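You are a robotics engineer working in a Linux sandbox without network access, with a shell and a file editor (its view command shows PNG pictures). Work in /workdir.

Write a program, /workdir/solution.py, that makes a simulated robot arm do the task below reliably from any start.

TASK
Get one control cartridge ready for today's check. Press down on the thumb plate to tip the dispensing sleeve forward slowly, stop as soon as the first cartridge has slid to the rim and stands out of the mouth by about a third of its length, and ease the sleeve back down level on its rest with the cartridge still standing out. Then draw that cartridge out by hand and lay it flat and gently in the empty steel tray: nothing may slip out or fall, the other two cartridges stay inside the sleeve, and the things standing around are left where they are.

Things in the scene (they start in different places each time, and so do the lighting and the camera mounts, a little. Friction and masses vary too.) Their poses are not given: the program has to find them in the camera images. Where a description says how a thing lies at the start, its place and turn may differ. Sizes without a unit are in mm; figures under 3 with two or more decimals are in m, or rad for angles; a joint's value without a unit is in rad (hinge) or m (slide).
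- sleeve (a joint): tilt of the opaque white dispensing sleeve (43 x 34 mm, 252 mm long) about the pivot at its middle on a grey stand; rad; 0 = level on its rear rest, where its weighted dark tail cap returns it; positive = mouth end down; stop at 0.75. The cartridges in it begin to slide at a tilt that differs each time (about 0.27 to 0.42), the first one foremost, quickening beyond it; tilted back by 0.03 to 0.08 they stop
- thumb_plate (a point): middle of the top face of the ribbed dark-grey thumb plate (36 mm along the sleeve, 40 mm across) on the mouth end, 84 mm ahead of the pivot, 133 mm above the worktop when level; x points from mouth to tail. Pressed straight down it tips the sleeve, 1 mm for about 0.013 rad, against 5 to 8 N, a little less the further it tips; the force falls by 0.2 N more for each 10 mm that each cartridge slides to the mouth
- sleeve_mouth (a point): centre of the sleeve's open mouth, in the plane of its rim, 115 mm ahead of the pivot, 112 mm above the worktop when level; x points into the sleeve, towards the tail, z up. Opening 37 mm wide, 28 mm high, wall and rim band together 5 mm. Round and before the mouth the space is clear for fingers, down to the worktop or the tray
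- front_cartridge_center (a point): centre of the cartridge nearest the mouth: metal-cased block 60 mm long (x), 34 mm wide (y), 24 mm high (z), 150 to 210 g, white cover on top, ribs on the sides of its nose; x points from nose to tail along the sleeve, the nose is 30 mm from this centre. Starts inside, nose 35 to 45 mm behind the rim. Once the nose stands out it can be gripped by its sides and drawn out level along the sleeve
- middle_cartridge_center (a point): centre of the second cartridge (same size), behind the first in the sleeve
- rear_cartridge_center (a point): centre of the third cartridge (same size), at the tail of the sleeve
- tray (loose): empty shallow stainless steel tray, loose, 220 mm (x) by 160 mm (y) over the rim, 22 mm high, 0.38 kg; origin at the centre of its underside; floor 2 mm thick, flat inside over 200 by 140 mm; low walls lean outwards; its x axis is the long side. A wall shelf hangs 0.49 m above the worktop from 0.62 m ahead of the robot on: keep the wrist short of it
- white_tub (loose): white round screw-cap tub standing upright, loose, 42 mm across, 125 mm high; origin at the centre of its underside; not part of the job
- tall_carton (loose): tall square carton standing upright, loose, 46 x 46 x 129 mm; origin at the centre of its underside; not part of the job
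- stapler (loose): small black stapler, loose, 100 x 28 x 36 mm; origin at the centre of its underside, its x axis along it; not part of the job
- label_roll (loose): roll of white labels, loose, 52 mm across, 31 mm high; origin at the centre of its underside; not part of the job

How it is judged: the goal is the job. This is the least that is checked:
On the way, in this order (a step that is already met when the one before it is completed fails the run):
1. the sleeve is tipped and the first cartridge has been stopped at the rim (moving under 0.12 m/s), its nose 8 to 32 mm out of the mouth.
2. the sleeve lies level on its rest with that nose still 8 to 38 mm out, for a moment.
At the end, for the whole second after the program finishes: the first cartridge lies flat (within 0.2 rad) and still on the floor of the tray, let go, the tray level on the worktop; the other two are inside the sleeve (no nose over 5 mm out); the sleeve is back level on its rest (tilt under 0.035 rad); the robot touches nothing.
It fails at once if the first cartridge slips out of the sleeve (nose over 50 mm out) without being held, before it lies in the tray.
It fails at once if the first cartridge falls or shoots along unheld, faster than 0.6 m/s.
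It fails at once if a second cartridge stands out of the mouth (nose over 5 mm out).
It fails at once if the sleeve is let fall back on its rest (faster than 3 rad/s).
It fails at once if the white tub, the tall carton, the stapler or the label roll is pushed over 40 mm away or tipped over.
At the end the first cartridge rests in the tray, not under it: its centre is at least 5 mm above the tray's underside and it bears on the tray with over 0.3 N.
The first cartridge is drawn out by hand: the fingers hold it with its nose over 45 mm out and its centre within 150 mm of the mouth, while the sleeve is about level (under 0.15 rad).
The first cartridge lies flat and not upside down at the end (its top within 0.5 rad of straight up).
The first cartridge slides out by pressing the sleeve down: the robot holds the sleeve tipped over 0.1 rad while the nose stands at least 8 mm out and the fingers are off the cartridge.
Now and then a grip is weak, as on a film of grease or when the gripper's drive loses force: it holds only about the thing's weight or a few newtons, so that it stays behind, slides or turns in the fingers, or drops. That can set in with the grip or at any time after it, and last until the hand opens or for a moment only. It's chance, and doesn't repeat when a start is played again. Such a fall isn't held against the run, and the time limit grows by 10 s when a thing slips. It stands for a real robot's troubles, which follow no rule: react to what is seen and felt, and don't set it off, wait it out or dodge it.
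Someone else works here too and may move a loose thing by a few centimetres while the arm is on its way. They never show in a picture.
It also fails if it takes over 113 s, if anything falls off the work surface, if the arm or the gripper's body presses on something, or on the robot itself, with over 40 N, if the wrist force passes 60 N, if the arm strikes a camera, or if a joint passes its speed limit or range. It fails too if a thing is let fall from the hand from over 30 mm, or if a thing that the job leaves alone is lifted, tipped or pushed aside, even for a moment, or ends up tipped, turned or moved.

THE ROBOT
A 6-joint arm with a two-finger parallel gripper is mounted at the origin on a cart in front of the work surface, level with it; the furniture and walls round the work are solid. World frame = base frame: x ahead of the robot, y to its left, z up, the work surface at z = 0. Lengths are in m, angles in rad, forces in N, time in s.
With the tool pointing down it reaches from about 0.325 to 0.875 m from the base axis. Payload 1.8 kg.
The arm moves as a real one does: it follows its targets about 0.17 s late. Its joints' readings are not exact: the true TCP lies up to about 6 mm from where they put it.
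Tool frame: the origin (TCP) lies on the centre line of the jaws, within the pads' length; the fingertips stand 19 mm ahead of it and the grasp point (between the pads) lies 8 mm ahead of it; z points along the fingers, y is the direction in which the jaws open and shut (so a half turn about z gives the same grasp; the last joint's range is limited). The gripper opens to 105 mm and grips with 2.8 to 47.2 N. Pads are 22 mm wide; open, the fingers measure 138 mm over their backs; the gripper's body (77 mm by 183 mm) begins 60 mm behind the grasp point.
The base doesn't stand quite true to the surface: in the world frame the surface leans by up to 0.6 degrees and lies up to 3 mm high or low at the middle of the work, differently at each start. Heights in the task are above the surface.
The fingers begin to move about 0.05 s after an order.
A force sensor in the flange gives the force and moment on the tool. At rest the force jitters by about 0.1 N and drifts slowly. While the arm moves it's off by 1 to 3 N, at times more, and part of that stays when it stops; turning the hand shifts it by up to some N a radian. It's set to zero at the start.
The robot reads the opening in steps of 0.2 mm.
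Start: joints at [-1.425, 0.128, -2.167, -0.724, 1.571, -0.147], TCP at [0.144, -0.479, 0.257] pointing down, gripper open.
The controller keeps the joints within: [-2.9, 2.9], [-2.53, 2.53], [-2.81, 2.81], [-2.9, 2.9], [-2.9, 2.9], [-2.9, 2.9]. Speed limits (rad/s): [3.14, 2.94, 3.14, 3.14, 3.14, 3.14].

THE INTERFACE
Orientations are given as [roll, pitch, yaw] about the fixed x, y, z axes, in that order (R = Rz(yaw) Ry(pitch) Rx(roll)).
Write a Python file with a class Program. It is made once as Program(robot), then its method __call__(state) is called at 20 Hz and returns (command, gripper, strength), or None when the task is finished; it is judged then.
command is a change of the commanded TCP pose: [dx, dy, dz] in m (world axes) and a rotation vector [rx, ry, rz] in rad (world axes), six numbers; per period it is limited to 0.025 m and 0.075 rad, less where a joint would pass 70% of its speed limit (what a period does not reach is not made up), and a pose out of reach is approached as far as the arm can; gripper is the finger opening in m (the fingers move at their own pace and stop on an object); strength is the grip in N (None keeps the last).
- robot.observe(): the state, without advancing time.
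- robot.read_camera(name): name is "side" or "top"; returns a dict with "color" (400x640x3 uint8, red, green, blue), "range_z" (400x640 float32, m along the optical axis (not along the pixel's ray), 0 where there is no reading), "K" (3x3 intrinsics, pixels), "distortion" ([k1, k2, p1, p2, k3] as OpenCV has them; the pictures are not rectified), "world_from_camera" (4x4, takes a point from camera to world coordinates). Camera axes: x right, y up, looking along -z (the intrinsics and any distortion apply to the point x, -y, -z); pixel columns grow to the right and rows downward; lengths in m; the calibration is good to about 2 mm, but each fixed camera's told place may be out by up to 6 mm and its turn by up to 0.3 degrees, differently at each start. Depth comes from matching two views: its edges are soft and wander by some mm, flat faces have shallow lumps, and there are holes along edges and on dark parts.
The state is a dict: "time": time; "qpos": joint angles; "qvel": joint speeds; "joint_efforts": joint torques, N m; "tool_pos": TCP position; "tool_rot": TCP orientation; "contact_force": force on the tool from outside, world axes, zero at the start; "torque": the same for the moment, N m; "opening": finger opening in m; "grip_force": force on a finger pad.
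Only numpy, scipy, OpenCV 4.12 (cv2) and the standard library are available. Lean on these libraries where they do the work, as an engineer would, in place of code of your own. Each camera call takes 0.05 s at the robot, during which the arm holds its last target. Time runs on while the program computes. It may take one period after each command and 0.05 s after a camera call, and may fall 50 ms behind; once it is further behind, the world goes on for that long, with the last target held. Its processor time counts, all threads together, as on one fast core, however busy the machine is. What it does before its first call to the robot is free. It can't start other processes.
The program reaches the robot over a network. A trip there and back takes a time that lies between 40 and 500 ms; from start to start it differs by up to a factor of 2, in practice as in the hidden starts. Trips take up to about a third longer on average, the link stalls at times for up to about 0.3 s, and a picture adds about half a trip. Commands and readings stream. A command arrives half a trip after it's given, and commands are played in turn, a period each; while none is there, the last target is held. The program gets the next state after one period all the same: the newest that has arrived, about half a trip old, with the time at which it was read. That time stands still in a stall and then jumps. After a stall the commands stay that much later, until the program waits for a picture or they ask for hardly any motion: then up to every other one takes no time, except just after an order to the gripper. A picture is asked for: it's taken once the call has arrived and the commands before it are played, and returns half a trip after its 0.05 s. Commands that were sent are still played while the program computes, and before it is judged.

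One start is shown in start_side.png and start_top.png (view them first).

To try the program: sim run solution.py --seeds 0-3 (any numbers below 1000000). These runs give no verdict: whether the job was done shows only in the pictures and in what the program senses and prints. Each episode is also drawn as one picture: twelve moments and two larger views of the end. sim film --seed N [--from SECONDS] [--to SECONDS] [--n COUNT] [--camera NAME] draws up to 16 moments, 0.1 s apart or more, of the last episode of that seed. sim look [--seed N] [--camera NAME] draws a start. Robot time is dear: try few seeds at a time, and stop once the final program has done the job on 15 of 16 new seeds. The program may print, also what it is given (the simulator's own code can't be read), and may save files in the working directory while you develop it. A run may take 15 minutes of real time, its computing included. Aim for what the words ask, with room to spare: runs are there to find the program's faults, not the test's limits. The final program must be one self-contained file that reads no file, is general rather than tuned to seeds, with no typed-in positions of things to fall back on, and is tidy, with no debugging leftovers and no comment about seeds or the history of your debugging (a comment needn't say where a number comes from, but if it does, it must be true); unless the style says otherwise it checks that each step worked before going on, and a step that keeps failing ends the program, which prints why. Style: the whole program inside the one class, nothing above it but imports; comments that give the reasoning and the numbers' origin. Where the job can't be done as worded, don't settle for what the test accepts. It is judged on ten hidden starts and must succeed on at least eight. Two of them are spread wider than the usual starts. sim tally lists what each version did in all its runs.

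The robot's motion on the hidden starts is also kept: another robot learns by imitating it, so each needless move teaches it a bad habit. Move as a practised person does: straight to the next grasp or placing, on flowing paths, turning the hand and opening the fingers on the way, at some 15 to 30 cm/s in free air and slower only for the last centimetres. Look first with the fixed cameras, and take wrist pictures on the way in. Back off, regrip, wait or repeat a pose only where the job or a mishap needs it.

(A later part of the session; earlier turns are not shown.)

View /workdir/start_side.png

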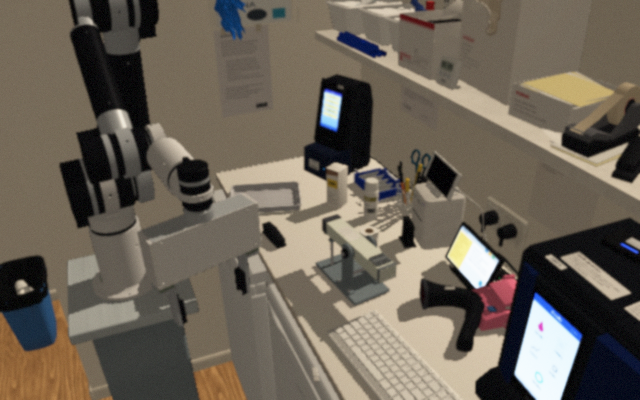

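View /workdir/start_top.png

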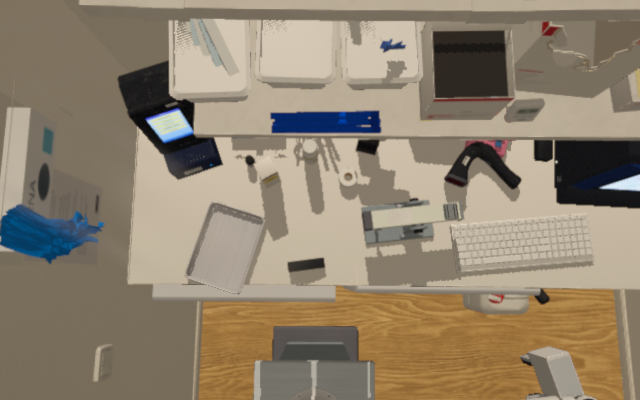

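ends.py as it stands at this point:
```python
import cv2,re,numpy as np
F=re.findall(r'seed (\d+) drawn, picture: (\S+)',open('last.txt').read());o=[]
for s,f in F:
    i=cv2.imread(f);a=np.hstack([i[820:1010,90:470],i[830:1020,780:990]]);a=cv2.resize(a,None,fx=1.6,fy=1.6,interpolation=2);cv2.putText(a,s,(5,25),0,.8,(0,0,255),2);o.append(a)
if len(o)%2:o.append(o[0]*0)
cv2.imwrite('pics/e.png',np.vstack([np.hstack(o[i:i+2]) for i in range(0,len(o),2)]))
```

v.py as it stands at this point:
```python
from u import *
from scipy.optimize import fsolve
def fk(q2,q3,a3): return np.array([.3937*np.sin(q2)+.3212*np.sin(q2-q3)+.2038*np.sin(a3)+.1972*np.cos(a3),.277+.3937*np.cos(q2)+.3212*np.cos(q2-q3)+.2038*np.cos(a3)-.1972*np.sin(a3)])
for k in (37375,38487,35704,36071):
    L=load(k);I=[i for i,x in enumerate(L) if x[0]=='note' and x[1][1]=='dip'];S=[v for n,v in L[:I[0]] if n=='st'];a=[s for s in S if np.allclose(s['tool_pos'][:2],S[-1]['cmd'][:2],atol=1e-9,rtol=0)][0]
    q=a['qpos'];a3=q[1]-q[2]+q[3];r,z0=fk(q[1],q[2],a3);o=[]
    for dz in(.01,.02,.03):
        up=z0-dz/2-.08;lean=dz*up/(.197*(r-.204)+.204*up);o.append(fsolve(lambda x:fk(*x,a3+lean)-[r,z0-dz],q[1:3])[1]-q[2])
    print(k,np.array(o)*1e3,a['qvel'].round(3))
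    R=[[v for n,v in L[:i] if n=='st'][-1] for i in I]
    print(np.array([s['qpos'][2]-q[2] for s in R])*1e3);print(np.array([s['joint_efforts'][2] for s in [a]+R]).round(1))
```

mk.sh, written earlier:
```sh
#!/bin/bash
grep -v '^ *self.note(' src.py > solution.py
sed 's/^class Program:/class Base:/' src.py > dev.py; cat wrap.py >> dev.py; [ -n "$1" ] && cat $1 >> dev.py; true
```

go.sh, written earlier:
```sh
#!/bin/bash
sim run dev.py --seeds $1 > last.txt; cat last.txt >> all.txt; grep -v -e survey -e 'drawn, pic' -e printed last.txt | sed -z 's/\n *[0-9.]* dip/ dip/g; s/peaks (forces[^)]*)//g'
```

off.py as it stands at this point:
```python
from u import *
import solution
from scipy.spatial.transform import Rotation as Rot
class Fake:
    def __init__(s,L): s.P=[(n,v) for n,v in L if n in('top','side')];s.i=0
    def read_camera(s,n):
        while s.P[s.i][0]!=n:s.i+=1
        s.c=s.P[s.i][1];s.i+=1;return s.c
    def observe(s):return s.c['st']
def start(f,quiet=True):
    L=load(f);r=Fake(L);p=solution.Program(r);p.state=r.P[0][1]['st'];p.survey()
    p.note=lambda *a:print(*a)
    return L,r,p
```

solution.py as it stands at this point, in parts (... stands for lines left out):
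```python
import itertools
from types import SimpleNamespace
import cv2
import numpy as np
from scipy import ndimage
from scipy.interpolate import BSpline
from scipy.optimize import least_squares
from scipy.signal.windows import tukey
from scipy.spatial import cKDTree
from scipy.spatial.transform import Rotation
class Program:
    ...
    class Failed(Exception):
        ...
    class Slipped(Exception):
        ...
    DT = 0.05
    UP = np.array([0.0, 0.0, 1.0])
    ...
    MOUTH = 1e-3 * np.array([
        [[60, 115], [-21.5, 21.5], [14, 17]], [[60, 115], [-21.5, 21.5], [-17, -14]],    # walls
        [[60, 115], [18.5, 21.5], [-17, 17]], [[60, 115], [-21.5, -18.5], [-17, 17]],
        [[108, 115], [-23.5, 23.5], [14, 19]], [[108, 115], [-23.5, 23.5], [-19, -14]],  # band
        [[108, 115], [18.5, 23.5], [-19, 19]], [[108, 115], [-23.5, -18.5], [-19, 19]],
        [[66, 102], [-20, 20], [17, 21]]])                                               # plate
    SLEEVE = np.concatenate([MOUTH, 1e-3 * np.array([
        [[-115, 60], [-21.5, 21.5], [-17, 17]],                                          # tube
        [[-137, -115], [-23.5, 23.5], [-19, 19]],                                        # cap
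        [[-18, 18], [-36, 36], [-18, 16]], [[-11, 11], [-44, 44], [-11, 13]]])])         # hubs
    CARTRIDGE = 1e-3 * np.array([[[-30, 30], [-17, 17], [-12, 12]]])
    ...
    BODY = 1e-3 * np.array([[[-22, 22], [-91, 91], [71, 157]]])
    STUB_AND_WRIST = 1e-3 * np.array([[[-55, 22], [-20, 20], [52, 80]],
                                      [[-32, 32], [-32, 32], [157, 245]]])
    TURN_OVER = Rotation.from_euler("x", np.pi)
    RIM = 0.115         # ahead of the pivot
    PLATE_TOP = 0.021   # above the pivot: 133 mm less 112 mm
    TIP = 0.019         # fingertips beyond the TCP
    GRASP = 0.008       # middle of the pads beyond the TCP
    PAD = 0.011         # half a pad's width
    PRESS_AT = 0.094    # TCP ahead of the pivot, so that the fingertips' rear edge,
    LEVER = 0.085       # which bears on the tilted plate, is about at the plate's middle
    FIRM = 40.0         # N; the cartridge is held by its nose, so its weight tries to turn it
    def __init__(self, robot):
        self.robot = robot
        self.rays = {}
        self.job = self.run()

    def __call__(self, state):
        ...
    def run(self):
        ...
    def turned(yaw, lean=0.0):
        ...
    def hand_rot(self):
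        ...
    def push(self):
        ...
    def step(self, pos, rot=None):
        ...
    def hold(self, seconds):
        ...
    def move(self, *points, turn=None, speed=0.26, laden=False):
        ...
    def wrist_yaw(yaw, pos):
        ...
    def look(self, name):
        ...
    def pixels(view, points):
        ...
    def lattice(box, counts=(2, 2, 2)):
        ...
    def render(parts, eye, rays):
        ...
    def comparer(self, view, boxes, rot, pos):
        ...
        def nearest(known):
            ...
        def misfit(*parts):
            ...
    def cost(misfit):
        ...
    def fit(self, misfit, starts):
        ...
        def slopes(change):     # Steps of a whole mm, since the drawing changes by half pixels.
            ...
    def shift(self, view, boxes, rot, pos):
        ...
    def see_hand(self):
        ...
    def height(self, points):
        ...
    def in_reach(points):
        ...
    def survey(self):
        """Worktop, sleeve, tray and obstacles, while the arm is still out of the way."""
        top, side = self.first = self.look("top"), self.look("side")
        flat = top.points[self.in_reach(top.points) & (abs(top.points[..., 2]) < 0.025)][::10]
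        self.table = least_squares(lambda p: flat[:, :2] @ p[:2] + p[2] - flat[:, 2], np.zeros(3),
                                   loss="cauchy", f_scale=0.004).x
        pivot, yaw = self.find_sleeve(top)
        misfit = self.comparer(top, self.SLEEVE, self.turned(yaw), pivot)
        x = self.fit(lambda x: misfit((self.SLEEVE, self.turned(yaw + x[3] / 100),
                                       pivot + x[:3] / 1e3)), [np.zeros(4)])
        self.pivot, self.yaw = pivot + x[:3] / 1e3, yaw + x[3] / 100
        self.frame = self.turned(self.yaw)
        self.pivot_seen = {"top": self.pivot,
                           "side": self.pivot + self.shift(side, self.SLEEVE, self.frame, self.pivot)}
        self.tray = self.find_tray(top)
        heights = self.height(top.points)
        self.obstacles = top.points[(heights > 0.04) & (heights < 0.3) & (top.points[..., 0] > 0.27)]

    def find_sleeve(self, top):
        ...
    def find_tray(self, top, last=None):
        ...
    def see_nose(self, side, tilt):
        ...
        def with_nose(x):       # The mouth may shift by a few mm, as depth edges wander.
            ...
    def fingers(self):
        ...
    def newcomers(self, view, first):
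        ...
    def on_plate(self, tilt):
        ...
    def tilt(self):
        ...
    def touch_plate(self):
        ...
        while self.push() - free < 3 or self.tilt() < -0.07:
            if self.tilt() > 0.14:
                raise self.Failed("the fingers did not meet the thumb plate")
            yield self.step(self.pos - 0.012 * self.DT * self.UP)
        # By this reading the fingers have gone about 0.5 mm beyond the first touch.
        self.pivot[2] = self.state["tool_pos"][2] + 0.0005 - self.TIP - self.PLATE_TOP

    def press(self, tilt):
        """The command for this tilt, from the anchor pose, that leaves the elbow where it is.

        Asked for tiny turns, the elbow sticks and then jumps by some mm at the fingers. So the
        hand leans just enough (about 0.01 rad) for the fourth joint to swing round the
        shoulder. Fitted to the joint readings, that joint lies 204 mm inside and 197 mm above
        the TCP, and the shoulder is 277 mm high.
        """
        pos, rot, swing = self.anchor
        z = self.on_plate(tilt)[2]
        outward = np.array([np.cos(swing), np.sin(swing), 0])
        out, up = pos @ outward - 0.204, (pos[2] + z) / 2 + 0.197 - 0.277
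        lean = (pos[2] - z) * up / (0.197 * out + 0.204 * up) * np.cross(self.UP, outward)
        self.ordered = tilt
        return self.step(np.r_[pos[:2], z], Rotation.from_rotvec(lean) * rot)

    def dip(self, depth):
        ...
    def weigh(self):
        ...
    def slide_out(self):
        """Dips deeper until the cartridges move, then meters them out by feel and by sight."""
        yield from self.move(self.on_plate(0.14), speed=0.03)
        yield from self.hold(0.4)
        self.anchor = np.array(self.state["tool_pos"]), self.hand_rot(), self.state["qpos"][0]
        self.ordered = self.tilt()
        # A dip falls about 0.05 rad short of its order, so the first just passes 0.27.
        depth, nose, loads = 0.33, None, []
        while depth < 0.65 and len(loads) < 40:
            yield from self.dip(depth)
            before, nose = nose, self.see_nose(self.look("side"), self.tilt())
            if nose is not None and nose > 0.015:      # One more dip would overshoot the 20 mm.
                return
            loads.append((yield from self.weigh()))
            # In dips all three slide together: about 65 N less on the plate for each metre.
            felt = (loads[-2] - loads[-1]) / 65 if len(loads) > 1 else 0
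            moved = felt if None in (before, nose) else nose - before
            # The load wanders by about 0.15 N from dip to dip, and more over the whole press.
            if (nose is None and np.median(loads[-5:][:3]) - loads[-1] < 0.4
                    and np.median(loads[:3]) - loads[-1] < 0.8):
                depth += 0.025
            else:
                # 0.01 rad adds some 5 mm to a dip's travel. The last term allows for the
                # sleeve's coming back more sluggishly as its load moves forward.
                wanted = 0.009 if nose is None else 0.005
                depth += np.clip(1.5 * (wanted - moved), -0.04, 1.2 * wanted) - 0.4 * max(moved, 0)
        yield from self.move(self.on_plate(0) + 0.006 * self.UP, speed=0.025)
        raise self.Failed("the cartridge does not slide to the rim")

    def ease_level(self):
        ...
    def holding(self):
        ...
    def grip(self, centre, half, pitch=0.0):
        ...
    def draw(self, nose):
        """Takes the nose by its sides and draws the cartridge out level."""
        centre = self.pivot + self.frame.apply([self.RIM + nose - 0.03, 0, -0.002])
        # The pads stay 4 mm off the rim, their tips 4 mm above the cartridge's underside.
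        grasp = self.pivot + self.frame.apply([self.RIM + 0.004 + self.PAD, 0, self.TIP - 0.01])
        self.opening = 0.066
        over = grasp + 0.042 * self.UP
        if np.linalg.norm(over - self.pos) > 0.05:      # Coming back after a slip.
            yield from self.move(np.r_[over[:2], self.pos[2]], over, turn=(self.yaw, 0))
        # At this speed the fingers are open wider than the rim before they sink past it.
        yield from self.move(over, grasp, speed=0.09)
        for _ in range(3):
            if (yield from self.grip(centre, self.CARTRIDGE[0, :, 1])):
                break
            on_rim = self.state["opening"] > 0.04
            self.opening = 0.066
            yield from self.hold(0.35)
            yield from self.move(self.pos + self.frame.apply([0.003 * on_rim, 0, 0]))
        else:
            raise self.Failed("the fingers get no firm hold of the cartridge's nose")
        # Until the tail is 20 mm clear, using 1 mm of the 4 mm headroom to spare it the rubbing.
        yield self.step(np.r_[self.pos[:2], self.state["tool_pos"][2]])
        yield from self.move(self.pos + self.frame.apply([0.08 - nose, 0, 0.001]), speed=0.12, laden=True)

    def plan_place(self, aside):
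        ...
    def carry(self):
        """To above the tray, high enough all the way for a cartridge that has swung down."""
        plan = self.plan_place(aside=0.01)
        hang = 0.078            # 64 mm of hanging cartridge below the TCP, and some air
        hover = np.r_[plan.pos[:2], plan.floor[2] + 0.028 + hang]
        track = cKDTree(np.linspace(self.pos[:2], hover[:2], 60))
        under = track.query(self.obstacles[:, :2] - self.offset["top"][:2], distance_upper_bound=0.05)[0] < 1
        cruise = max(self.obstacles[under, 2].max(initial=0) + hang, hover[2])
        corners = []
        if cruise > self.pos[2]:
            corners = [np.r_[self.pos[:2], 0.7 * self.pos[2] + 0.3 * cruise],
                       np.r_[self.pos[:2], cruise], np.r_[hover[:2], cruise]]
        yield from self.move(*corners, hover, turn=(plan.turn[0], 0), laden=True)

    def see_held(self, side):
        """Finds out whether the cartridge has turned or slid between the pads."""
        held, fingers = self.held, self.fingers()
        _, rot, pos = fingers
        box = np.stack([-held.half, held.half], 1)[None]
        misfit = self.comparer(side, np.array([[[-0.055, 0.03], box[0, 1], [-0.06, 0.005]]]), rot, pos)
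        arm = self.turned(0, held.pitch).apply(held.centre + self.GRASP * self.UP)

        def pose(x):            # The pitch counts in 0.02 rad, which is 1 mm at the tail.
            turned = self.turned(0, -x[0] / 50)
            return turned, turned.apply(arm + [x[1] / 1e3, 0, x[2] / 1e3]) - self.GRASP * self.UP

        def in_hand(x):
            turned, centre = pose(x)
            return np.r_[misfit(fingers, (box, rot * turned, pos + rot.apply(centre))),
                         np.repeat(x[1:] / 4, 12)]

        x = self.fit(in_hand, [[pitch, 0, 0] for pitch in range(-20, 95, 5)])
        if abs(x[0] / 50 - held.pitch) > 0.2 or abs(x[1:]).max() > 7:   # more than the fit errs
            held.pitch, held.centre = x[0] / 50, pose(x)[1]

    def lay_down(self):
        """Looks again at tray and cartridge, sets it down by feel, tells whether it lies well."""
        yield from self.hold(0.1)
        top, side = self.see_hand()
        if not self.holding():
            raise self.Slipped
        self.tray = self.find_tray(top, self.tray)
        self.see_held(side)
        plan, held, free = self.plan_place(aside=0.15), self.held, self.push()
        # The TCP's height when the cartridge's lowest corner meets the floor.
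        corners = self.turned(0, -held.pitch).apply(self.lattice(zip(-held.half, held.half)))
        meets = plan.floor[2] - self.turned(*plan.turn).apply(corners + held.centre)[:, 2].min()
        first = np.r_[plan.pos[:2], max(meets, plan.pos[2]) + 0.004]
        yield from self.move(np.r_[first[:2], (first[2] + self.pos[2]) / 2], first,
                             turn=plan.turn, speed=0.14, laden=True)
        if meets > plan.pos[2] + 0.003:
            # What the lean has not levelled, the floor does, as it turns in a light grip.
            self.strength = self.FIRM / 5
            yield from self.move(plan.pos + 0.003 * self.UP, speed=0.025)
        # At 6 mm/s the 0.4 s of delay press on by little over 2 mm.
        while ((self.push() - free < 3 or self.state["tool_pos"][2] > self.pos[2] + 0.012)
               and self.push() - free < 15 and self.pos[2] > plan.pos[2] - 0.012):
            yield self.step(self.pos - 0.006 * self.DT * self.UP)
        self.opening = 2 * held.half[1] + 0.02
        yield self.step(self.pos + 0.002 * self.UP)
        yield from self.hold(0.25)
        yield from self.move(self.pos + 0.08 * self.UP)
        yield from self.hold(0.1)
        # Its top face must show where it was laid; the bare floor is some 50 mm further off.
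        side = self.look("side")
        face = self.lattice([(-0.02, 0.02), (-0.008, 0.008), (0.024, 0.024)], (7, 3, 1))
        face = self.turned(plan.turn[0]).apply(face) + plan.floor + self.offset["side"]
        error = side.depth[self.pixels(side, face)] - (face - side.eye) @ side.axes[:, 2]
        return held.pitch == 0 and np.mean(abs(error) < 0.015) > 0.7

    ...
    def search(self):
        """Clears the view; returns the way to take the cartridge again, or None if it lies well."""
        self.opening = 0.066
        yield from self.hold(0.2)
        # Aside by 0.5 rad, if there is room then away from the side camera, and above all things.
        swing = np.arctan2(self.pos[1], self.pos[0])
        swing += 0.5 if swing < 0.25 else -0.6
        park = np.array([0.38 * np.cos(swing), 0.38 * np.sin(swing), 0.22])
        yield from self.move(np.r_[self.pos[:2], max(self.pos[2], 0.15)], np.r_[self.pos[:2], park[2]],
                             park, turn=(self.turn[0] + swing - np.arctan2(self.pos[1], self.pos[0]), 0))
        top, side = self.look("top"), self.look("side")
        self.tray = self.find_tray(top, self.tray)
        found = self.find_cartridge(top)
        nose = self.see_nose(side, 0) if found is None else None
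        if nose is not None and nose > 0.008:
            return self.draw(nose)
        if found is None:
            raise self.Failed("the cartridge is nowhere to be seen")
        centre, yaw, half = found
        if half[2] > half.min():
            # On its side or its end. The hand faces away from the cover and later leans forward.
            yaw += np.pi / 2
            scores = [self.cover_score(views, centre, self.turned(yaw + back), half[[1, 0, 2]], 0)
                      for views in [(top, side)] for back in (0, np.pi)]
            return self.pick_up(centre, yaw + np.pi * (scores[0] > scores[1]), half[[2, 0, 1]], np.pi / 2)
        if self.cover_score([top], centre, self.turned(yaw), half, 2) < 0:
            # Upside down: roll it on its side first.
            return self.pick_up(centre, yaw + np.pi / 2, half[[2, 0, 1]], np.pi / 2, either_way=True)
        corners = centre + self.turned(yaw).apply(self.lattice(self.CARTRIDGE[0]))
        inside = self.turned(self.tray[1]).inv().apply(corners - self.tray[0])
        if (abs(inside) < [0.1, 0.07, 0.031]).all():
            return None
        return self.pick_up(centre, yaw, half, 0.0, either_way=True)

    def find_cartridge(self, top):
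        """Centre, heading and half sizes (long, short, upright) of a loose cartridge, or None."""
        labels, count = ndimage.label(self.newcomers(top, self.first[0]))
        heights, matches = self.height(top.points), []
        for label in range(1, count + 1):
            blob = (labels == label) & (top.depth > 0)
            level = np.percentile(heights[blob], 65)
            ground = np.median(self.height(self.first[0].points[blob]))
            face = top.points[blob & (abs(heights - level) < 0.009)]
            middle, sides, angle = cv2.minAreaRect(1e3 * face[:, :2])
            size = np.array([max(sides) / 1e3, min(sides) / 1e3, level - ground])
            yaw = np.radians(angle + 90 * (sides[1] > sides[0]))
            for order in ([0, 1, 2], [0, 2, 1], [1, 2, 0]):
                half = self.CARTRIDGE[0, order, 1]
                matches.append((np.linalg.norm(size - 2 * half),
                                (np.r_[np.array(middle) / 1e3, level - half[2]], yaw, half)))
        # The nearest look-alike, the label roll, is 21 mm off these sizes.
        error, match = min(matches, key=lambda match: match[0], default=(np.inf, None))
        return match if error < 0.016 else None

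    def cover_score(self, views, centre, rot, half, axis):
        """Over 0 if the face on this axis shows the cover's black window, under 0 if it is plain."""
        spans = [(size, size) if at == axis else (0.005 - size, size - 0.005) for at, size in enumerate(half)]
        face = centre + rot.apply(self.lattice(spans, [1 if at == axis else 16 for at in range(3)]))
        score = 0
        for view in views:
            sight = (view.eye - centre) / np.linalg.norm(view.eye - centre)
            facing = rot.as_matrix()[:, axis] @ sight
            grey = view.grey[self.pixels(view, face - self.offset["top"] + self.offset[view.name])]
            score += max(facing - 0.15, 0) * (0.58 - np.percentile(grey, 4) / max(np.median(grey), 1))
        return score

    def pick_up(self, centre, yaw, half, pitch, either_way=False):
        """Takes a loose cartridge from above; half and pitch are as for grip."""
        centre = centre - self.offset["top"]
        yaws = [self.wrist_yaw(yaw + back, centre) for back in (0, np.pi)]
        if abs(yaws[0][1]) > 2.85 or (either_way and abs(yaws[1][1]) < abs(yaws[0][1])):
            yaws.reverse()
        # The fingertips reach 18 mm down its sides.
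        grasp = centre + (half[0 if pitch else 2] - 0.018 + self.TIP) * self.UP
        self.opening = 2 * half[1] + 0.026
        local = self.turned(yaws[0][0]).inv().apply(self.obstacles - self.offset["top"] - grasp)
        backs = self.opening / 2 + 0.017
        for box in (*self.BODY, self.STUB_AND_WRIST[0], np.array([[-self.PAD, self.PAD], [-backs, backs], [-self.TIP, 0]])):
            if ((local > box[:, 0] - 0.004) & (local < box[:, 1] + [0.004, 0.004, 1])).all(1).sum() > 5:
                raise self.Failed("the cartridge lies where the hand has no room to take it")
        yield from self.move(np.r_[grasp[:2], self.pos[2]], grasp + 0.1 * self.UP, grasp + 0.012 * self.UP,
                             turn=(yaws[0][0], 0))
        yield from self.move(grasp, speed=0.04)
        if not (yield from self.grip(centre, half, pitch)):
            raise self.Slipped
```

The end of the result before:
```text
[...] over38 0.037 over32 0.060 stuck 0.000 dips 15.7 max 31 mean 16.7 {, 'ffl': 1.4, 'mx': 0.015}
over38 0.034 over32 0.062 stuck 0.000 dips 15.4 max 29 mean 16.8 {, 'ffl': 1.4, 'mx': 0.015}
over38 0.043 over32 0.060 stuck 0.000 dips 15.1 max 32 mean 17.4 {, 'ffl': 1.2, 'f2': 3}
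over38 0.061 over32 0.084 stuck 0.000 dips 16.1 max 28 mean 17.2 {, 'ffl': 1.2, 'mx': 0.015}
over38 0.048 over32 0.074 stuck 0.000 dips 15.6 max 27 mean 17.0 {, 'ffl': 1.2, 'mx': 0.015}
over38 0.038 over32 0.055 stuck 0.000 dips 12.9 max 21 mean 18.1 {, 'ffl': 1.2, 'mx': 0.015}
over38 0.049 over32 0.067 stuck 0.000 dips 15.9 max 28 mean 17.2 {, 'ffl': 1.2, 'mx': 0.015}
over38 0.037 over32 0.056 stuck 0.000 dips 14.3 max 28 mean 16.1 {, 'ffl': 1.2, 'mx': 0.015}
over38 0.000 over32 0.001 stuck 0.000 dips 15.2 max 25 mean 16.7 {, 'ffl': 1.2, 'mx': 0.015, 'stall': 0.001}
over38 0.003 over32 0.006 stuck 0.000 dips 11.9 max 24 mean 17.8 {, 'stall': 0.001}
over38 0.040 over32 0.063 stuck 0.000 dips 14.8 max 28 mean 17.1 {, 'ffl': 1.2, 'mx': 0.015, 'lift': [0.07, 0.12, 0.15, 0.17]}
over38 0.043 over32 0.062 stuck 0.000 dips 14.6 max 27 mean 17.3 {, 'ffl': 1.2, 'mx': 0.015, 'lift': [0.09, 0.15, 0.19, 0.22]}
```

```bash
cd /workdir; python3 - <<'E'
s=open('src.py').read()
def r(a,b):
    global s
    assert a in s,a
    s=s.replace(a,b)
def cut(a,b,new):
    global s
    i=s.index(a);j=s.index(b,i) if b else len(s);s=s[:i]+new+s[j:]
cut("    def press(self","    def weigh",'''    def press(self, tilt, elbow):
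        """The command for this tilt, from the anchor pose, that leaves the elbow at its angle.

        Asked for tiny turns, the elbow sticks and then jumps by some mm at the fingers. So the
        hand leans just enough (about 0.01 rad) for the fourth joint to swing round the
        shoulder. Fitted to the joint readings, that joint lies 204 mm inside and 197 mm above
        the TCP, the shoulder is 277 mm high, and the elbow stretches the arm by 0.32 m/rad.
        """
        pos, rot, joints = self.anchor
        z = self.on_plate(tilt)[2]
        outward = np.array([np.cos(joints[0]), np.sin(joints[0]), 0])
        out, up = pos @ outward - 0.204, (pos[2] + z) / 2 + 0.197 - 0.277
        lean = (pos[2] - z) * up / (0.197 * out + 0.204 * up) * np.cross(self.UP, outward)
        self.ordered = tilt
        return self.step(np.r_[pos[:2], z] + 0.32 * (elbow - joints[2]) * outward,
                         Rotation.from_rotvec(lean) * rot)

    def dip(self, depth):
        """Presses to this tilt for a moment, then lets back by 0.21 rad to brake the cartridges.

        It has to be brief: as the load falls below about 5.5 N, the arm begins to make up for
        its friction and, given the time, sinks some mm deeper than it did before.
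        """
        start, elbow = self.ordered, self.state["qpos"][2]
        for share in (0.15, 0.5, 0.85, 1, 1, 1):
            yield self.press(start + share * (depth - start), elbow)
        for back in (0.07, 0.12, 0.16, 0.19, 0.21):
            yield self.press(depth - back, elbow)
        yield from self.hold(0.3)

''')
r('self.hand_rot(), self.state["qpos"][0]','self.hand_rot(), np.array(self.state["qpos"])')
cut("                # 0.01 rad adds","        yield from self.move(self.on_plate(0) + 0.006",'''                # 0.01 rad adds some 5 mm to a dip's travel. As the load moves forward the dips
                # deepen by themselves, most of all between 5.3 and 3 N, so ease off for that too.
                wanted = 0.009 if nose is None else 0.006
                depth += np.clip(1.5 * (wanted - moved), -0.04, 1.2 * wanted)
                depth -= (1.0 if 3 < loads[-1] < 5.3 else 0.4) * np.clip(moved, 0, 0.015)
''')
r('''        yield self.step(np.r_[self.pos[:2], self.state["tool_pos"][2]])
''','')
r('''        # Until the tail is 20''','''        yield self.step(self.state["tool_pos"])     # Give way to where the sleeve holds it.
        # Until the tail is 20''')
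r("np.array([[[-0.055, 0.03], box[0, 1], [-0.06, 0.005]]]), rot, pos)","around, rot, pos)")
r("        misfit = self.comparer(side, around","        around = np.array([[[-0.055, 0.03], box[0, 1] + [-0.014, 0.014], [-0.06, 0.05]]])\n        misfit = self.comparer(side, around")
r("face = self.lattice([(-0.02, 0.02), (-0.008, 0.008), (0.024, 0.024)], (7, 3, 1))","face = self.lattice([(-0.6, 0.6), (-0.6, 0.6), (2, 2)], (5, 5, 1)) * held.half")
r("return held.pitch == 0 and np.mean(abs(error) < 0.015) > 0.7","return self.cover_up and held.pitch == 0 and np.mean(abs(error) < 0.02) > 0.6")
r("        self.rays = {}\n","        self.rays = {}\n        self.cover_up = True\n")
cut("        found = self.find_cartridge(top)","    def cover_score",'''        found = self.find_cartridge(top, side)
        if found is None:
            nose = self.see_nose(side, 0)
            if nose is None or nose < 0.008:
                raise self.Failed("the cartridge is nowhere to be seen")
            return self.draw(nose)
        centre, yaw, half = found
        flat = half[2] == half.min()
        self.cover_up = flat and self.cover_score([top], centre, self.turned(yaw), half, 2) > 0
        corners = centre + self.turned(yaw).apply(self.lattice(self.CARTRIDGE[0]))
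        inside = self.turned(self.tray[1]).inv().apply(corners - self.tray[0])
        if self.cover_up and (abs(inside) < [0.1, 0.07, 0.031]).all():
            return None
        # A grasp is (yaw, half, pitch). Those that only move it, by its sides or by its ends:
        grasps = [(yaw + back, half, 0.0) for back in (0, np.pi)]
        across = [yaw + np.pi / 2, yaw - np.pi / 2]
        grasps += [(facing, half[[1, 0, 2]], 0.0) for facing in across]
        if not flat:            # On its side or end: the hand faces away from the cover.
            across = [min(across, key=lambda facing: self.cover_score(
                [top, side], centre, self.turned(facing), half[[1, 0, 2]], 0))]
        if not self.cover_up:   # It gets a quarter turn forward as it is laid down.
            grasps += [(facing, half[[2, 0, 1]], np.pi / 2) for facing in across]
        return self.pick_up(centre - self.offset["top"], half[2], grasps)

    def find_cartridge(self, top, side):
        """Centre, heading and half sizes (long, short, upright) of a loose cartridge, or None."""
        labels, count = ndimage.label(self.newcomers(top, self.first[0]))
        heights, matches = self.height(top.points), []
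        from_side = (side.points[self.newcomers(side, self.first[1])]
                     - self.offset["side"] + self.offset["top"])
        for label in range(1, count + 1):
            blob = (labels == label) & (top.depth > 0)
            level = np.percentile(heights[blob], 65)
            ground = np.median(self.height(self.first[0].points[blob]))
            face = top.points[blob & (abs(heights - level) < 0.009)]
            if len(face) < 30:
                continue
            centre, yaw = face.mean(0), np.radians(cv2.minAreaRect(1e3 * face[:, :2])[2])
            local = self.turned(yaw).inv().apply(face - centre)[:, :2]
            low, high = local.min(0) - 0.001, local.max(0) + 0.001
            # The sleeve's mouth may hide a part of it from above: the side camera sees under it.
            more = self.turned(yaw).inv().apply(from_side - centre)
            more = more[(abs(more) < [0.05, 0.05, 0.006]).all(1), :2]
            if len(more) > 30:
                low = np.minimum(low, np.percentile(more, 3, axis=0))
                high = np.maximum(high, np.percentile(more, 97, axis=0))
            centre = centre + self.turned(yaw).apply(np.r_[(low + high) / 2, 0])
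            sides = high - low
            yaw += np.pi / 2 * sides.argmax()
            size = np.array([sides.max(), sides.min(), level - ground])
            self.note("blob", centre, size, yaw)
            for order in ([0, 1, 2], [0, 2, 1], [1, 2, 0]):
                half = self.CARTRIDGE[0, order, 1]
                matches.append((np.linalg.norm(size - 2 * half), (centre - half[2] * self.UP, yaw, half)))
        # The nearest look-alike, the label roll, is 21 mm off these sizes.
        error, match = min(matches, key=lambda match: match[0], default=(np.inf, None))
        return match if error < 0.016 else None

''')
cut("    def pick_up",None,'''    def pick_up(self, centre, half_height, grasps):
        """Takes a loose cartridge from above, by the best of the grasps for which there is room."""
        near = self.obstacles[np.linalg.norm(self.obstacles - centre, axis=1) < 0.3] - self.offset["top"]
        choices = []
        for (facing, half, pitch), along in itertools.product(grasps, (0, -0.3, 0.3, -0.6, 0.6)):
            yaw, joint = self.wrist_yaw(facing, centre)
            # The fingertips reach 18 mm down its sides; the jaws open 13 mm wider each side.
            grasp = centre + self.turned(yaw).apply([along * half[0], 0, half_height - 0.018 + self.TIP])
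            backs = half[1] + 0.03
            fingers = np.array([[-self.PAD, self.PAD], [-backs, backs], [-self.TIP, 0]])
            local = self.turned(yaw).inv().apply(near - grasp)
            hits = sum(((local > box[:, 0] - 0.006) & (local < box[:, 1] + [0.006, 0.006, 1])).all(1).sum()
                       for box in (self.BODY[0], self.STUB_AND_WRIST[0], fingers))
            if hits < 5 and abs(joint) < 2.85:
                # Best is one that rights it, then one near its middle, then the least turning.
                choices.append(((-pitch, abs(along), abs(yaw - self.turn[0])), (grasp, yaw, half, pitch)))
        if not choices:
            raise self.Failed("the cartridge lies where the hand has no room to take it")
        grasp, yaw, half, pitch = min(choices, key=lambda choice: choice[0])[1]
        self.opening = 2 * half[1] + 0.026
        yield from self.move(np.r_[grasp[:2], self.pos[2]], np.r_[grasp[:2], 0.14],
                             grasp + 0.012 * self.UP, turn=(yaw, 0))
        yield from self.move(grasp, speed=0.04)
        if not (yield from self.grip(centre, half, pitch)):
            raise self.Slipped
''')
r('''            corners = [np.r_[self.pos[:2], 0.7 * self.pos[2] + 0.3 * cruise],''','''            corners = [np.r_[self.pos[:2], max(cruise - 0.06, self.pos[2])],''')
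r('''        under = track.query(self.obstacles[:, :2] - self.offset["top"][:2], distance_upper_bound=0.05)[0] < 1
        cruise = max(self.obstacles[under, 2].max(initial=0) + hang, hover[2])
''','''        away = track.query(self.obstacles[:, :2] - self.offset["top"][:2], distance_upper_bound=0.11)[0]
        # The hand's body sweeps 0.1 m round, but only from 52 mm above the TCP.
        cruise = max(self.obstacles[away < 0.05, 2].max(initial=0) + hang,
                     self.obstacles[away < 0.11, 2].max(initial=0) - 0.035, hover[2])
''')
open('src.py','w').write(s)
E
sed -i "s/^MODES=.*/MODES={'0.38368':('weak',0,1.5),'0.35016':('weak',1,3),'0.36071':('drop',.1,.6),'0.36806':('drop',.0,.25),'0.36785':('drop',0,.8),'0.38487':('drop',2.,3.)}/" inj.py; ./mk.sh inj.py; ./go.sh 1,3,4,5,6,7 | grep -v -e ' [0-9] [0-9]* dip' -e tray.sc -e touch -e ' hand '; python3 ends.py
```

View /workdir/pics/e.png

```text
seed 1: ran (48.94 s, 1.31 s of it while the program computed)
  : {'wrist_N': 17.51, 'joint_speed': 0.33}
    16.50 nose 0.2013 [-5.9 -0.8 -1.3  1.8] 13 94 dip 0.425 F 4.04 moved 4.4 4.4
    17.83 nose 0.2043 [-0.3  0.1 -1.3  2.1] 53 90 dip 0.4276 F 3.47 moved 8.8 8.8
    19.16 nose 0.1907 [ 4.4 -0.5 -1.2  1.9] 102 96 dip 0.4147 F 3.5 moved 4.7 -0.4
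    20.52 nose 0.1898 [ 9.4 -0.5 -2.2  2.3] 228 99 dip 0.412 F 2.84 moved 5.0 10.1
    21.97 nose 0.1866 [14.   0.1 -1.9  2.4] 349 96 dip 0.4115 F 2.56 moved 4.6 4.4
    23.36 nose 0.1883 [18.9  0.2 -1.6  2.7] 472 100
    25.26 nose 0 [19.3 -0.1 -2.8  1.2] 528 123
    25.26 spill 0
    27.05 grip [-0.0265 -0.0002 -0.0126] 0.0338 39.9146 [0.1064 0.0789 0.5216]
    28.09 plan 0.0811 [0.4928 0.2737 0.0268] [-1.2867  0.    ] [-0.0147 -0.0089  0.0023]
    The cartridge slipped at 31.0 s.
    33.42 blob [0.4924 0.0492 0.0308] [0.0609 0.0304 0.032 ] 0.551
    33.42 face top 0.0135 0.8888
    33.42 face side -0.5327 0.7015
    33.42 face top -0.0135 0.9624
    33.42 face side 0.5327 0.945
    36.79 grip [-0.0004  0.0004 -0.0188] 0.0599 39.9179 [ 0.1741  0.1022 -0.8263]
    36.79 plan 0.0788 [0.5131 0.2874 0.0236] [-1.2816  0.9   ] [ 0.0047 -0.0041  0.0023]
    39.35 held [ 1.4466  3.3136 -0.0763] 151 175
    39.35 plan 0.0845 [0.5062 0.2797 0.0213] [-1.2816  0.9   ] [ 0.0018 -0.0118 -0.    ]
    42.99 down [ 0.0002 -0.0006 -0.002 ] 6.6482 0.0599
    44.44 lies [-0.0106 -0.0035  0.0166]
    47.40 blob [0.4914 0.293  0.0255] [0.0614 0.0501 0.025 ] 0.3007
    47.40 nose 0 [-14.1  -0.4  -2.5   0. ] 1 124
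    Stopped at 46.8 s: the cartridge is nowhere to be seen.
    log 0.38487
seed 3: stopped at 35.81 s: the arm or the gripper's body pressed on something with over 40 N (arm wrist2 on wall_shelving_c0) (35.81 s, 0.43 s of it while the program computed)
  : {'wrist_N': 21.66, 'joint_speed': 0.38}
    19.83 nose 0.2464 [14.7  0.   1.2  1.2] 337 84 dip 0.4685 F 2.75 moved 23.3 23.3
    21.20 nose 0.2124 [25.5  0.3  1.  -0.4] 588 102
    23.12 nose 0 [25.1  0.1  1.2  0.6] 496 106
    23.12 spill 0
    24.96 grip [-0.0214 -0.0006 -0.013 ] 0.034 39.7834 [-10.1712  -0.4406   1.3167]
    25.93 plan 0.0811 [0.4818 0.1912 0.0192] [-1.4343  0.    ] [ 0.0263  0.0123 -0.0051]
    The cartridge slipped at 27.5 s.
    29.93 blob [ 0.6302 -0.2941  0.0223] [0.0603 0.0398 0.0246] 2.8702
    29.93 face top 0.9631 0.9412
    34.24 grip [-0.0001  0.0004 -0.0138] 0.0338 39.9491 [-1.7484 -0.3263  0.3516]
    34.24 plan 0.0825 [0.4937 0.1943 0.0201] [-0.2714  0.    ] [ 0.0416 -0.0053 -0.0051]
seed 4: ran (37.43 s, 0.62 s of it while the program computed)
  : {'wrist_N': 10.78, 'joint_speed': 0.26}
    17.27 nose 0.199 [-15.1  -1.    0.4  -0.1] 11 80 dip 0.4297 F 4.94 moved 11.0 11.0
    18.73 nose 0.1858 [-15.8  -1.1   0.8   0.2] 11 76 dip 0.4157 F 4.54 moved 6.1 6.1
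    20.17 nose 0.1842 [-5.  -0.6  1.   0.6] 76 83 dip 0.4139 F 4.1 moved 6.9 6.9
    21.70 nose 0.1815 [-4.5 -1.1  0.5  0.2] 78 78 dip 0.4057 F 4.21 moved 0.5 -1.8
    23.12 nose 0.1856 [ 8.4 -0.3  1.  -0.3] 157 72 dip 0.4124 F 3.56 moved 12.9 10.0
    24.60 nose 0.167 [ 8.2 -0.   0.7 -0.2] 167 74 dip 0.3892 F 3.08 moved -0.2 7.5
    25.98 nose 0.1705 [23.9 -0.   0.9  0.7] 341 73
    27.91 nose 0 [22.  -0.2  0.5  1.9] 333 87
    27.91 spill 0
    29.77 grip [-0.0234 -0.0002 -0.0124] 0.0338 39.8544 [-0.8435  1.2435 -0.2354]
    30.77 plan 0.0861 [ 0.5103 -0.0821  0.0269] [-1.6439  0.    ] [0.0238 0.0173 0.0058]
    32.25 held [  1.1375 -11.4604  -1.2691] 176 903
    32.25 plan 0.0792 [ 0.5062 -0.1031  0.0264] [-1.6439  0.9   ] [0.021  0.0139 0.007 ]
    The cartridge slipped at 32.9 s.
    35.84 blob [ 0.5333 -0.0768  0.021 ] [0.0578 0.0474 0.0242] 2.7558
    35.84 face top 0.9926 0.4051
    log 0.38368
seed 5: ran (28.19 s, 0.55 s of it while the program computed)
  : {'wrist_N': 9.12, 'joint_speed': 0.21}
    13.12 nose 0.1822 [-11.1  -1.5   0.5  -0.8] 15 102 dip 0.4053 F 4.62 moved 19.2 19.2
    14.50 nose 0.1533 [-12.1  -1.6   1.   -1.1] 17 93 dip 0.375 F 4.56 moved 1.0 1.0
    16.00 nose 0.1627 [-5.9 -1.6  1.5 -0.6] 67 96 dip 0.3848 F 4.44 moved 1.8 1.8
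    17.49 nose 0.1647 [16.4 -1.4  1.3 -1.5] 422 112
    19.23 nose 0 [15.2 -0.   0.7 -1.5] 411 109
    19.23 spill 0
    21.02 grip [-0.0308 -0.0007 -0.0129] 0.0338 39.9956 [ 0.3863 -0.3997  0.7535]
    22.14 plan 0.0813 [0.5217 0.2163 0.0245] [-1.5621  0.    ] [0.0247 0.011  0.0003]
    The cartridge slipped at 24.2 s.
    26.68 blob [ 0.7307 -0.075   0.0216] [0.0751 0.0699 0.0281] 1.619
    26.68 blob [ 0.6973 -0.1433  0.0198] [0.0737 0.0344 0.0233] 1.5573
    26.68 face top 0.9672 0.3865
    log 0.35016
seed 6: ran (38.03 s, 0.44 s of it while the program computed)
  : {'wrist_N': 10.15, 'joint_speed': 0.24}
    21.87 nose 0.2707 [ 6.7 -0.6 -1.3  0.5] 102 69 dip 0.4929 F 3.32 moved 27.6 27.6
    23.33 nose 0.2227 [ 7.  -1.8  0.3 -1.2] 110 78 dip 0.4455 F 3.33 moved 0.3 -0.2
    24.81 nose 0.2252 [ 8.9 -0.5  0.4 -1.9] 131 79 dip 0.4524 F 3.17 moved 2.0 2.5
    26.28 nose 0.2321 [18.5 -1.   0.  -1.5] 234 77
    28.40 nose 0 [17.7  0.1  2.7 -1.7] 229 73
    28.40 spill 0
    30.29 grip [-0.0277 -0.     -0.0122] 0.0338 39.8842 [-1.0444 -0.0337  2.2826]
    31.32 plan 0.0858 [ 0.5264 -0.1679  0.0251] [-1.5223  0.    ] [ 0.025   0.0118 -0.0049]
    The cartridge slipped at 33.5 s.
    36.40 blob [ 0.5353 -0.1919  0.0283] [0.0728 0.0391 0.0239] 1.5078
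    36.40 face top 0.9858 0.569
    log 0.36785
seed 7: ran (55.75 s, 0.99 s of it while the program computed)
  : {'wrist_N': 9.94, 'joint_speed': 0.34}
    18.90 nose 0.2405 [-11.1  -0.4   2.8  -0.4] 14 84 dip 0.4688 F 4.57 moved 4.0 4.0
    20.35 nose 0.248 [ 8.2 -0.1  2.  -0.8] 210 83 dip 0.4722 F 3.36 moved 18.6 18.6
    21.87 nose 0.2118 [14.3 -0.4  1.5 -0.6] 330 92 dip 0.4383 F 3.13 moved 6.2 3.5
    23.31 nose 0.206 [20.3 -0.   2.6 -0.3] 441 103
    25.27 nose 0 [19.2 -1.3  1.8 -1.8] 405 99
    25.27 spill 0
    27.08 grip [-0.0276 -0.0019 -0.0138] 0.0338 40.3341 [ 1.3942 -1.401   0.4094]
    28.14 plan 0.0813 [0.4753 0.2682 0.0249] [-1.5819  0.    ] [-0.0223  0.0078 -0.0036]
    The cartridge slipped at 29.3 s.
    31.87 blob [ 0.4747 -0.3335  0.0529] [0.0367 0.0346 0.0551] 1.4892
    31.87 face top 0.0943 0.6518
    31.87 face side 0.2889 0.7083
    31.87 face top -0.0943 0.4092
    31.87 face side -0.2889 0.9423
    35.62 grip [ 0.      0.0007 -0.0314] 0.0354 38.8113 [ 0.0697 -1.3787  0.2504]
    The cartridge slipped at 35.6 s.
    38.86 blob [ 0.4716 -0.3337  0.0541] [0.0353 0.0339 0.0571] 0.1027
    38.86 face top 0.2433 0.7935
    38.86 face side -0.6594 0.7902
    38.86 face top -0.2433 0.8217
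    38.86 face side 0.6594 0.951
    42.30 grip [-0.0003  0.0001 -0.0319] 0.0338 39.9773 [ 0.0998 -0.6854 -0.1942]
    42.30 plan 0.0751 [0.4767 0.2657 0.0205] [-1.4681  0.9   ] [-0.0223  0.0078 -0.0036]
    46.88 held [ 1.3976  8.0747 -2.0343] 248 347
    46.88 plan 0.0861 [0.4785 0.2758 0.0252] [-1.4681  0.9   ] [-0.0197  0.0098  0.001 ]
    49.62 down [-0.     -0.0005  0.0071] 3.1882 0.034
    51.13 lies [-0.0056 -0.0009  0.008 ]
    54.23 blob [0.4742 0.2994 0.0278] [0.0728 0.0419 0.0237] 1.744
    54.23 face top 0.9748 0.442
    log 0.36806
6 run
```

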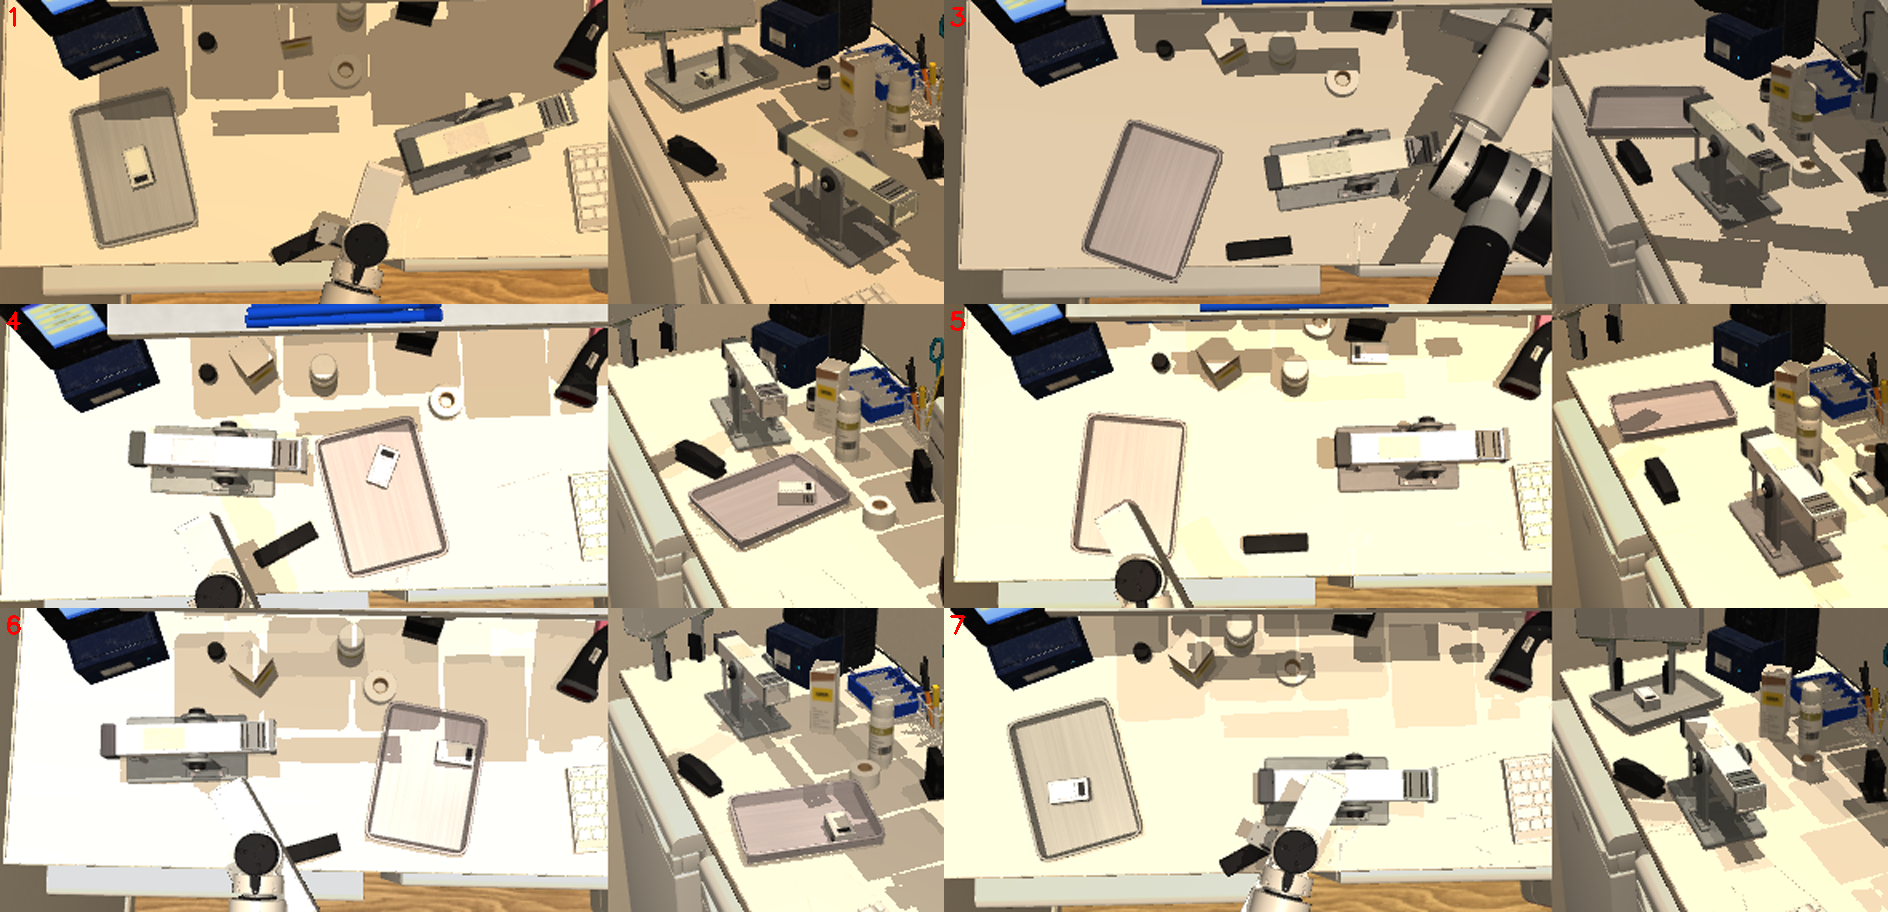

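```bash
cd /workdir; grep Stopped last.txt; python3 - <<'E'
s=open('src.py').read()
def r(a,b):
    global s
    assert a in s,a
    s=s.replace(a,b)
def cut(a,b,new):
    global s
    i=s.index(a);j=s.index(b,i) if b else len(s);s=s[:i]+new+s[j:]
cut("    def find_cartridge","    def pick_up",'''    def find_cartridge(self, top):
        """Centre, heading and half sizes (long, short, upright) of a loose cartridge, or None."""
        labels, count = ndimage.label(self.newcomers(top, self.first[0]))
        heights, matches = self.height(top.points), []
        for label in range(1, count + 1):
            blob = (labels == label) & (top.depth > 0)
            level = np.percentile(heights[blob], 65)
            ground = np.median(self.height(self.first[0].points[blob]))
            face = top.points[blob & (abs(heights - level) < 0.009)]
            if len(face) < 30:
                continue
            middle, sides, angle = cv2.minAreaRect(1e3 * face[:, :2])
            middle = np.r_[np.array(middle) / 1e3, face[:, 2].mean()]
            yaw = np.radians(angle + 90 * (sides[1] > sides[0]))
            # The soft edges take about 2 mm off each side's length.
            size = np.array([max(sides) / 1e3 + 0.002, min(sides) / 1e3 + 0.002, level - ground])
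            # One end may run on unseen under the sleeve's mouth.
            ends = self.turned(yaw).apply([[1, 0, 0], [-1, 0, 0]])
            hidden = heights[self.pixels(top, middle + ends * (size[0] / 2 + 0.012))] > 0.1
            for order in ([0, 1, 2], [0, 2, 1], [1, 2, 0]):
                half = self.CARTRIDGE[0, order, 1]
                unseen = max(2 * half[0] - size[0], 0) * hidden.any()
                centre = middle + unseen / 2 * ends[hidden].sum(0) - half[2] * self.UP
                matches.append((np.linalg.norm(size + [unseen, 0, 0] - 2 * half), (centre, yaw, half)))
            self.note("blob", middle, size, yaw, hidden)
        # The nearest look-alike, the label roll, is 21 mm off these sizes.
        error, match = min(matches, key=lambda match: match[0], default=(np.inf, None))
        return match if error < 0.016 else None

    def cover_score(self, views, centre, rot, half, axis):
        """Over 0 if the face on this axis shows the cover's black window, under 0 if it is plain."""
        spans = [(size, size) if at == axis else (0.005 - size, size - 0.005)
                 for at, size in enumerate(half)]
        face = centre + rot.apply(self.lattice(spans, np.where(np.arange(3) == axis, 1, 20)))
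        score = 0
        for view in views:
            facing = rot.as_matrix()[:, axis] @ (view.eye - centre) / np.linalg.norm(view.eye - centre)
            at = self.pixels(view, face - self.offset["top"] + self.offset[view.name])
            # Closing wipes out the small window but not a shadow. A face seen edge on tells nothing.
            closed = cv2.morphologyEx(view.grey, cv2.MORPH_CLOSE, np.ones((7, 7)))
            darkest = np.percentile(view.grey[at] / closed[at].clip(1), 2)
            self.note("face", view.name, facing, darkest)
            score += max(facing - 0.15, 0) * (0.7 - darkest)
        return score

''')
r("self.find_cartridge(top, side)","self.find_cartridge(top)")
r('''        self.obstacles = top.points[(heights > 0.04) & (heights < 0.3) & (top.points[..., 0] > 0.27)]
''','''        # The opening drops the stray readings that hang in the air along edges.
        standing = (heights > 0.04) & (heights < 0.3) & (top.points[..., 0] > 0.27)
        self.obstacles = top.points[ndimage.binary_opening(standing, np.ones((3, 3)))]
''')
r('''        corners = []
''','''        cruise = min(cruise, 0.22)      # The wrist, 0.245 m higher, stays below the 0.49 m shelf.
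        corners = []
''')
r("np.r_[self.pos[:2], max(self.pos[2], 0.15)]","np.r_[self.pos[:2], max(self.pos[2], 0.15)]")
open('src.py','w').write(s)
E
./mk.sh; sed -i 's/^import solution/import src as solution/; s/p=solution.Program(r);/p=solution.Program(r);p.note=lambda *a:0;/' off.py; cat > v.py <<'E'
from off import *
for k in (37375,38487,35704,38368,35016,36785,36806):
    L,r,p=start(k);print('==',k);p.offset=[v[2] for n,v in L if n=='note' and v[1]=='hand'][0]
    o=p.obstacles;o=o[(o[:,0]<.68)&(abs(o[:,1])<.42)];print('max obst',o[:,2].max())
    r.i=2;v=p.look('top');t=p.state['tool_pos'];q=v.points.reshape(-1,3)-t;print('wrist top',np.percentile(q[(np.hypot(q[:,0],q[:,1])<.03),2],70))
    for i in range(len(r.P)-1):
        s=r.P[i][1]['st']
        if r.P[i][0]=='top' and i>3 and s['tool_pos'][2]>.2:
            r.i=i;top,side=p.look('top'),p.look('side');f=p.find_cartridge(top);print(f)
            new=p.frame.inv().apply(side.points[p.newcomers(side,p.first[1])]-p.pivot_seen['side']);print('spill',(abs(new-[.2,0,-.08])<[.1,.05,.035]).all(1).sum())
            if f is None:continue
            c,y,h=f
            if h[2]==h.min():p.cover_score([top],c,p.turned(y),h,2)
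            else:print([p.cover_score([top,side],c,p.turned(y+d),h[[1,0,2]],0) for d in(1.57,-1.57)])
E
python3 v.py
```

```text
    Stopped at 46.8 s: the cartridge is nowhere to be seen.
    Stopped at 25.9 s: the cartridge lies where the hand has no room to take it.
== 37375
max obst 0.14100909
wrist top 0.24352984987426038
blob [ 0.496  -0.0181  0.0332] [0.0578 0.0242 0.033 ] 0.11053316114081534 [False False]
(array([ 0.496 , -0.0181,  0.0162]), np.float64(0.11053316114081534), array([0.03 , 0.012, 0.017]))
spill 254
face top 0.02761489494514092 0.9393939393939394
face side -0.7470874384997944 0.7916441441441441
face top -0.027750441820264937 0.6818181818181818
face side 0.7464679740326275 0.7094017094017094
[np.float64(0.0), np.float64(-0.00560781855928116)]
blob [ 0.4952 -0.1302  0.026 ] [0.0604 0.0346 0.0242] 3.095829026575926 [False False]
(array([ 0.4952, -0.1302,  0.014 ]), np.float64(3.095829026575926), array([0.03 , 0.017, 0.012]))
spill 105
face top 0.9914262793761498 0.31016042780748665
== 38487
max obst 0.2943778
wrist top 0.23934706509743994
blob [0.4913 0.051  0.0308] [0.0609 0.0261 0.032 ] 0.5510191149454319 [False False]
(array([0.4913, 0.051 , 0.0138]), np.float64(0.5510191149454319), array([0.03 , 0.012, 0.017]))
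spill 0
face top 0.011844546519877675 0.7197802197802198
face side -0.5341815287232778 0.6736111111111112
face top -0.011975981116133261 0.9405405405405406
face side 0.5331471659734119 0.6583850931677019
[np.float64(0.0), np.float64(0.015944633615042583)]
blob [0.4898 0.298  0.0255] [0.0614 0.0396 0.025 ] 0.3007143964642552 [False False]
(array([0.4898, 0.298 , 0.0135]), np.float64(0.3007143964642552), array([0.03 , 0.017, 0.012]))
spill 0
face top 0.9757095492498934 0.31952662721893493
== 35704
max obst 0.14392233
wrist top 0.24290718906552852
None
spill 0
== 38368
max obst 0.13436568
wrist top 0.23718847180016783
blob [ 0.5301 -0.0819  0.021 ] [0.0557 0.0356 0.0242] 2.755842025491195 [False False]
(array([ 0.5301, -0.0819,  0.009 ]), np.float64(2.755842025491195), array([0.03 , 0.017, 0.012]))
spill 269
face top 0.992577416869368 0.3492063492063492
== 35016
max obst 0.13626587
wrist top 0.2415362217340007
blob [ 0.7369 -0.0682  0.0216] [0.0391 0.0229 0.0281] 1.6190254500893102 [False False]
blob [ 0.6975 -0.1481  0.0198] [0.0594 0.0338 0.0233] 1.5572574816032063 [False False]
(array([ 0.6975, -0.1481,  0.0078]), np.float64(1.5572574816032063), array([0.03 , 0.017, 0.012]))
spill 0
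face top 0.9668541815679582 0.4432394366197183
== 36785
max obst 0.14493704
wrist top 0.24642073039939505
blob [ 0.5348 -0.1953  0.0283] [0.0658 0.0386 0.0239] 1.5078413291542954 [False False]
(array([ 0.5348, -0.1953,  0.0163]), np.float64(1.5078413291542954), array([0.03 , 0.017, 0.012]))
spill 0
face top 0.9855156815290151 0.5064473684210526
== 36806
max obst 0.30083954
wrist top 0.24170846715941277
blob [ 0.4748 -0.3347  0.0529] [0.0341 0.0239 0.0551] 3.0600085778079786 [False False]
(array([ 0.4748, -0.3347,  0.0229]), np.float64(3.0600085778079786), array([0.017, 0.012, 0.03 ]))
spill 408
face top -0.23045115829898863 0.8415300546448088
face side 0.7231304042332479 0.811449290376049
face top 0.23060153887845072 0.48175182481751827
face side -0.7226697101249316 0.6319712756969867
[np.float64(-0.06387497684473359), np.float64(0.017591138777121724)]
blob [ 0.4746 -0.3377  0.0541] [0.0301 0.0232 0.0571] 0.10265777767853071 [False False]
(array([ 0.4746, -0.3377,  0.0241]), np.float64(0.10265777767853071), array([0.017, 0.012, 0.03 ]))
spill 376
face top 0.24608952516522398 0.43795620437956206
face side -0.6571170277147913 0.6235415641908509
face top -0.2461695590140259 0.8688524590163934
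face side 0.6564522742312369 0.914478309950008
[np.float64(0.025179663893660876), np.float64(-0.10862302784745369)]
blob [0.4771 0.2982 0.0278] [0.065  0.0365 0.0237] 1.7440152483124844 [False False]
(array([0.4771, 0.2982, 0.0158]), np.float64(1.7440152483124844), array([0.03 , 0.017, 0.012]))
spill 0
face top 0.9747948806812659 0.3089887640449438
```

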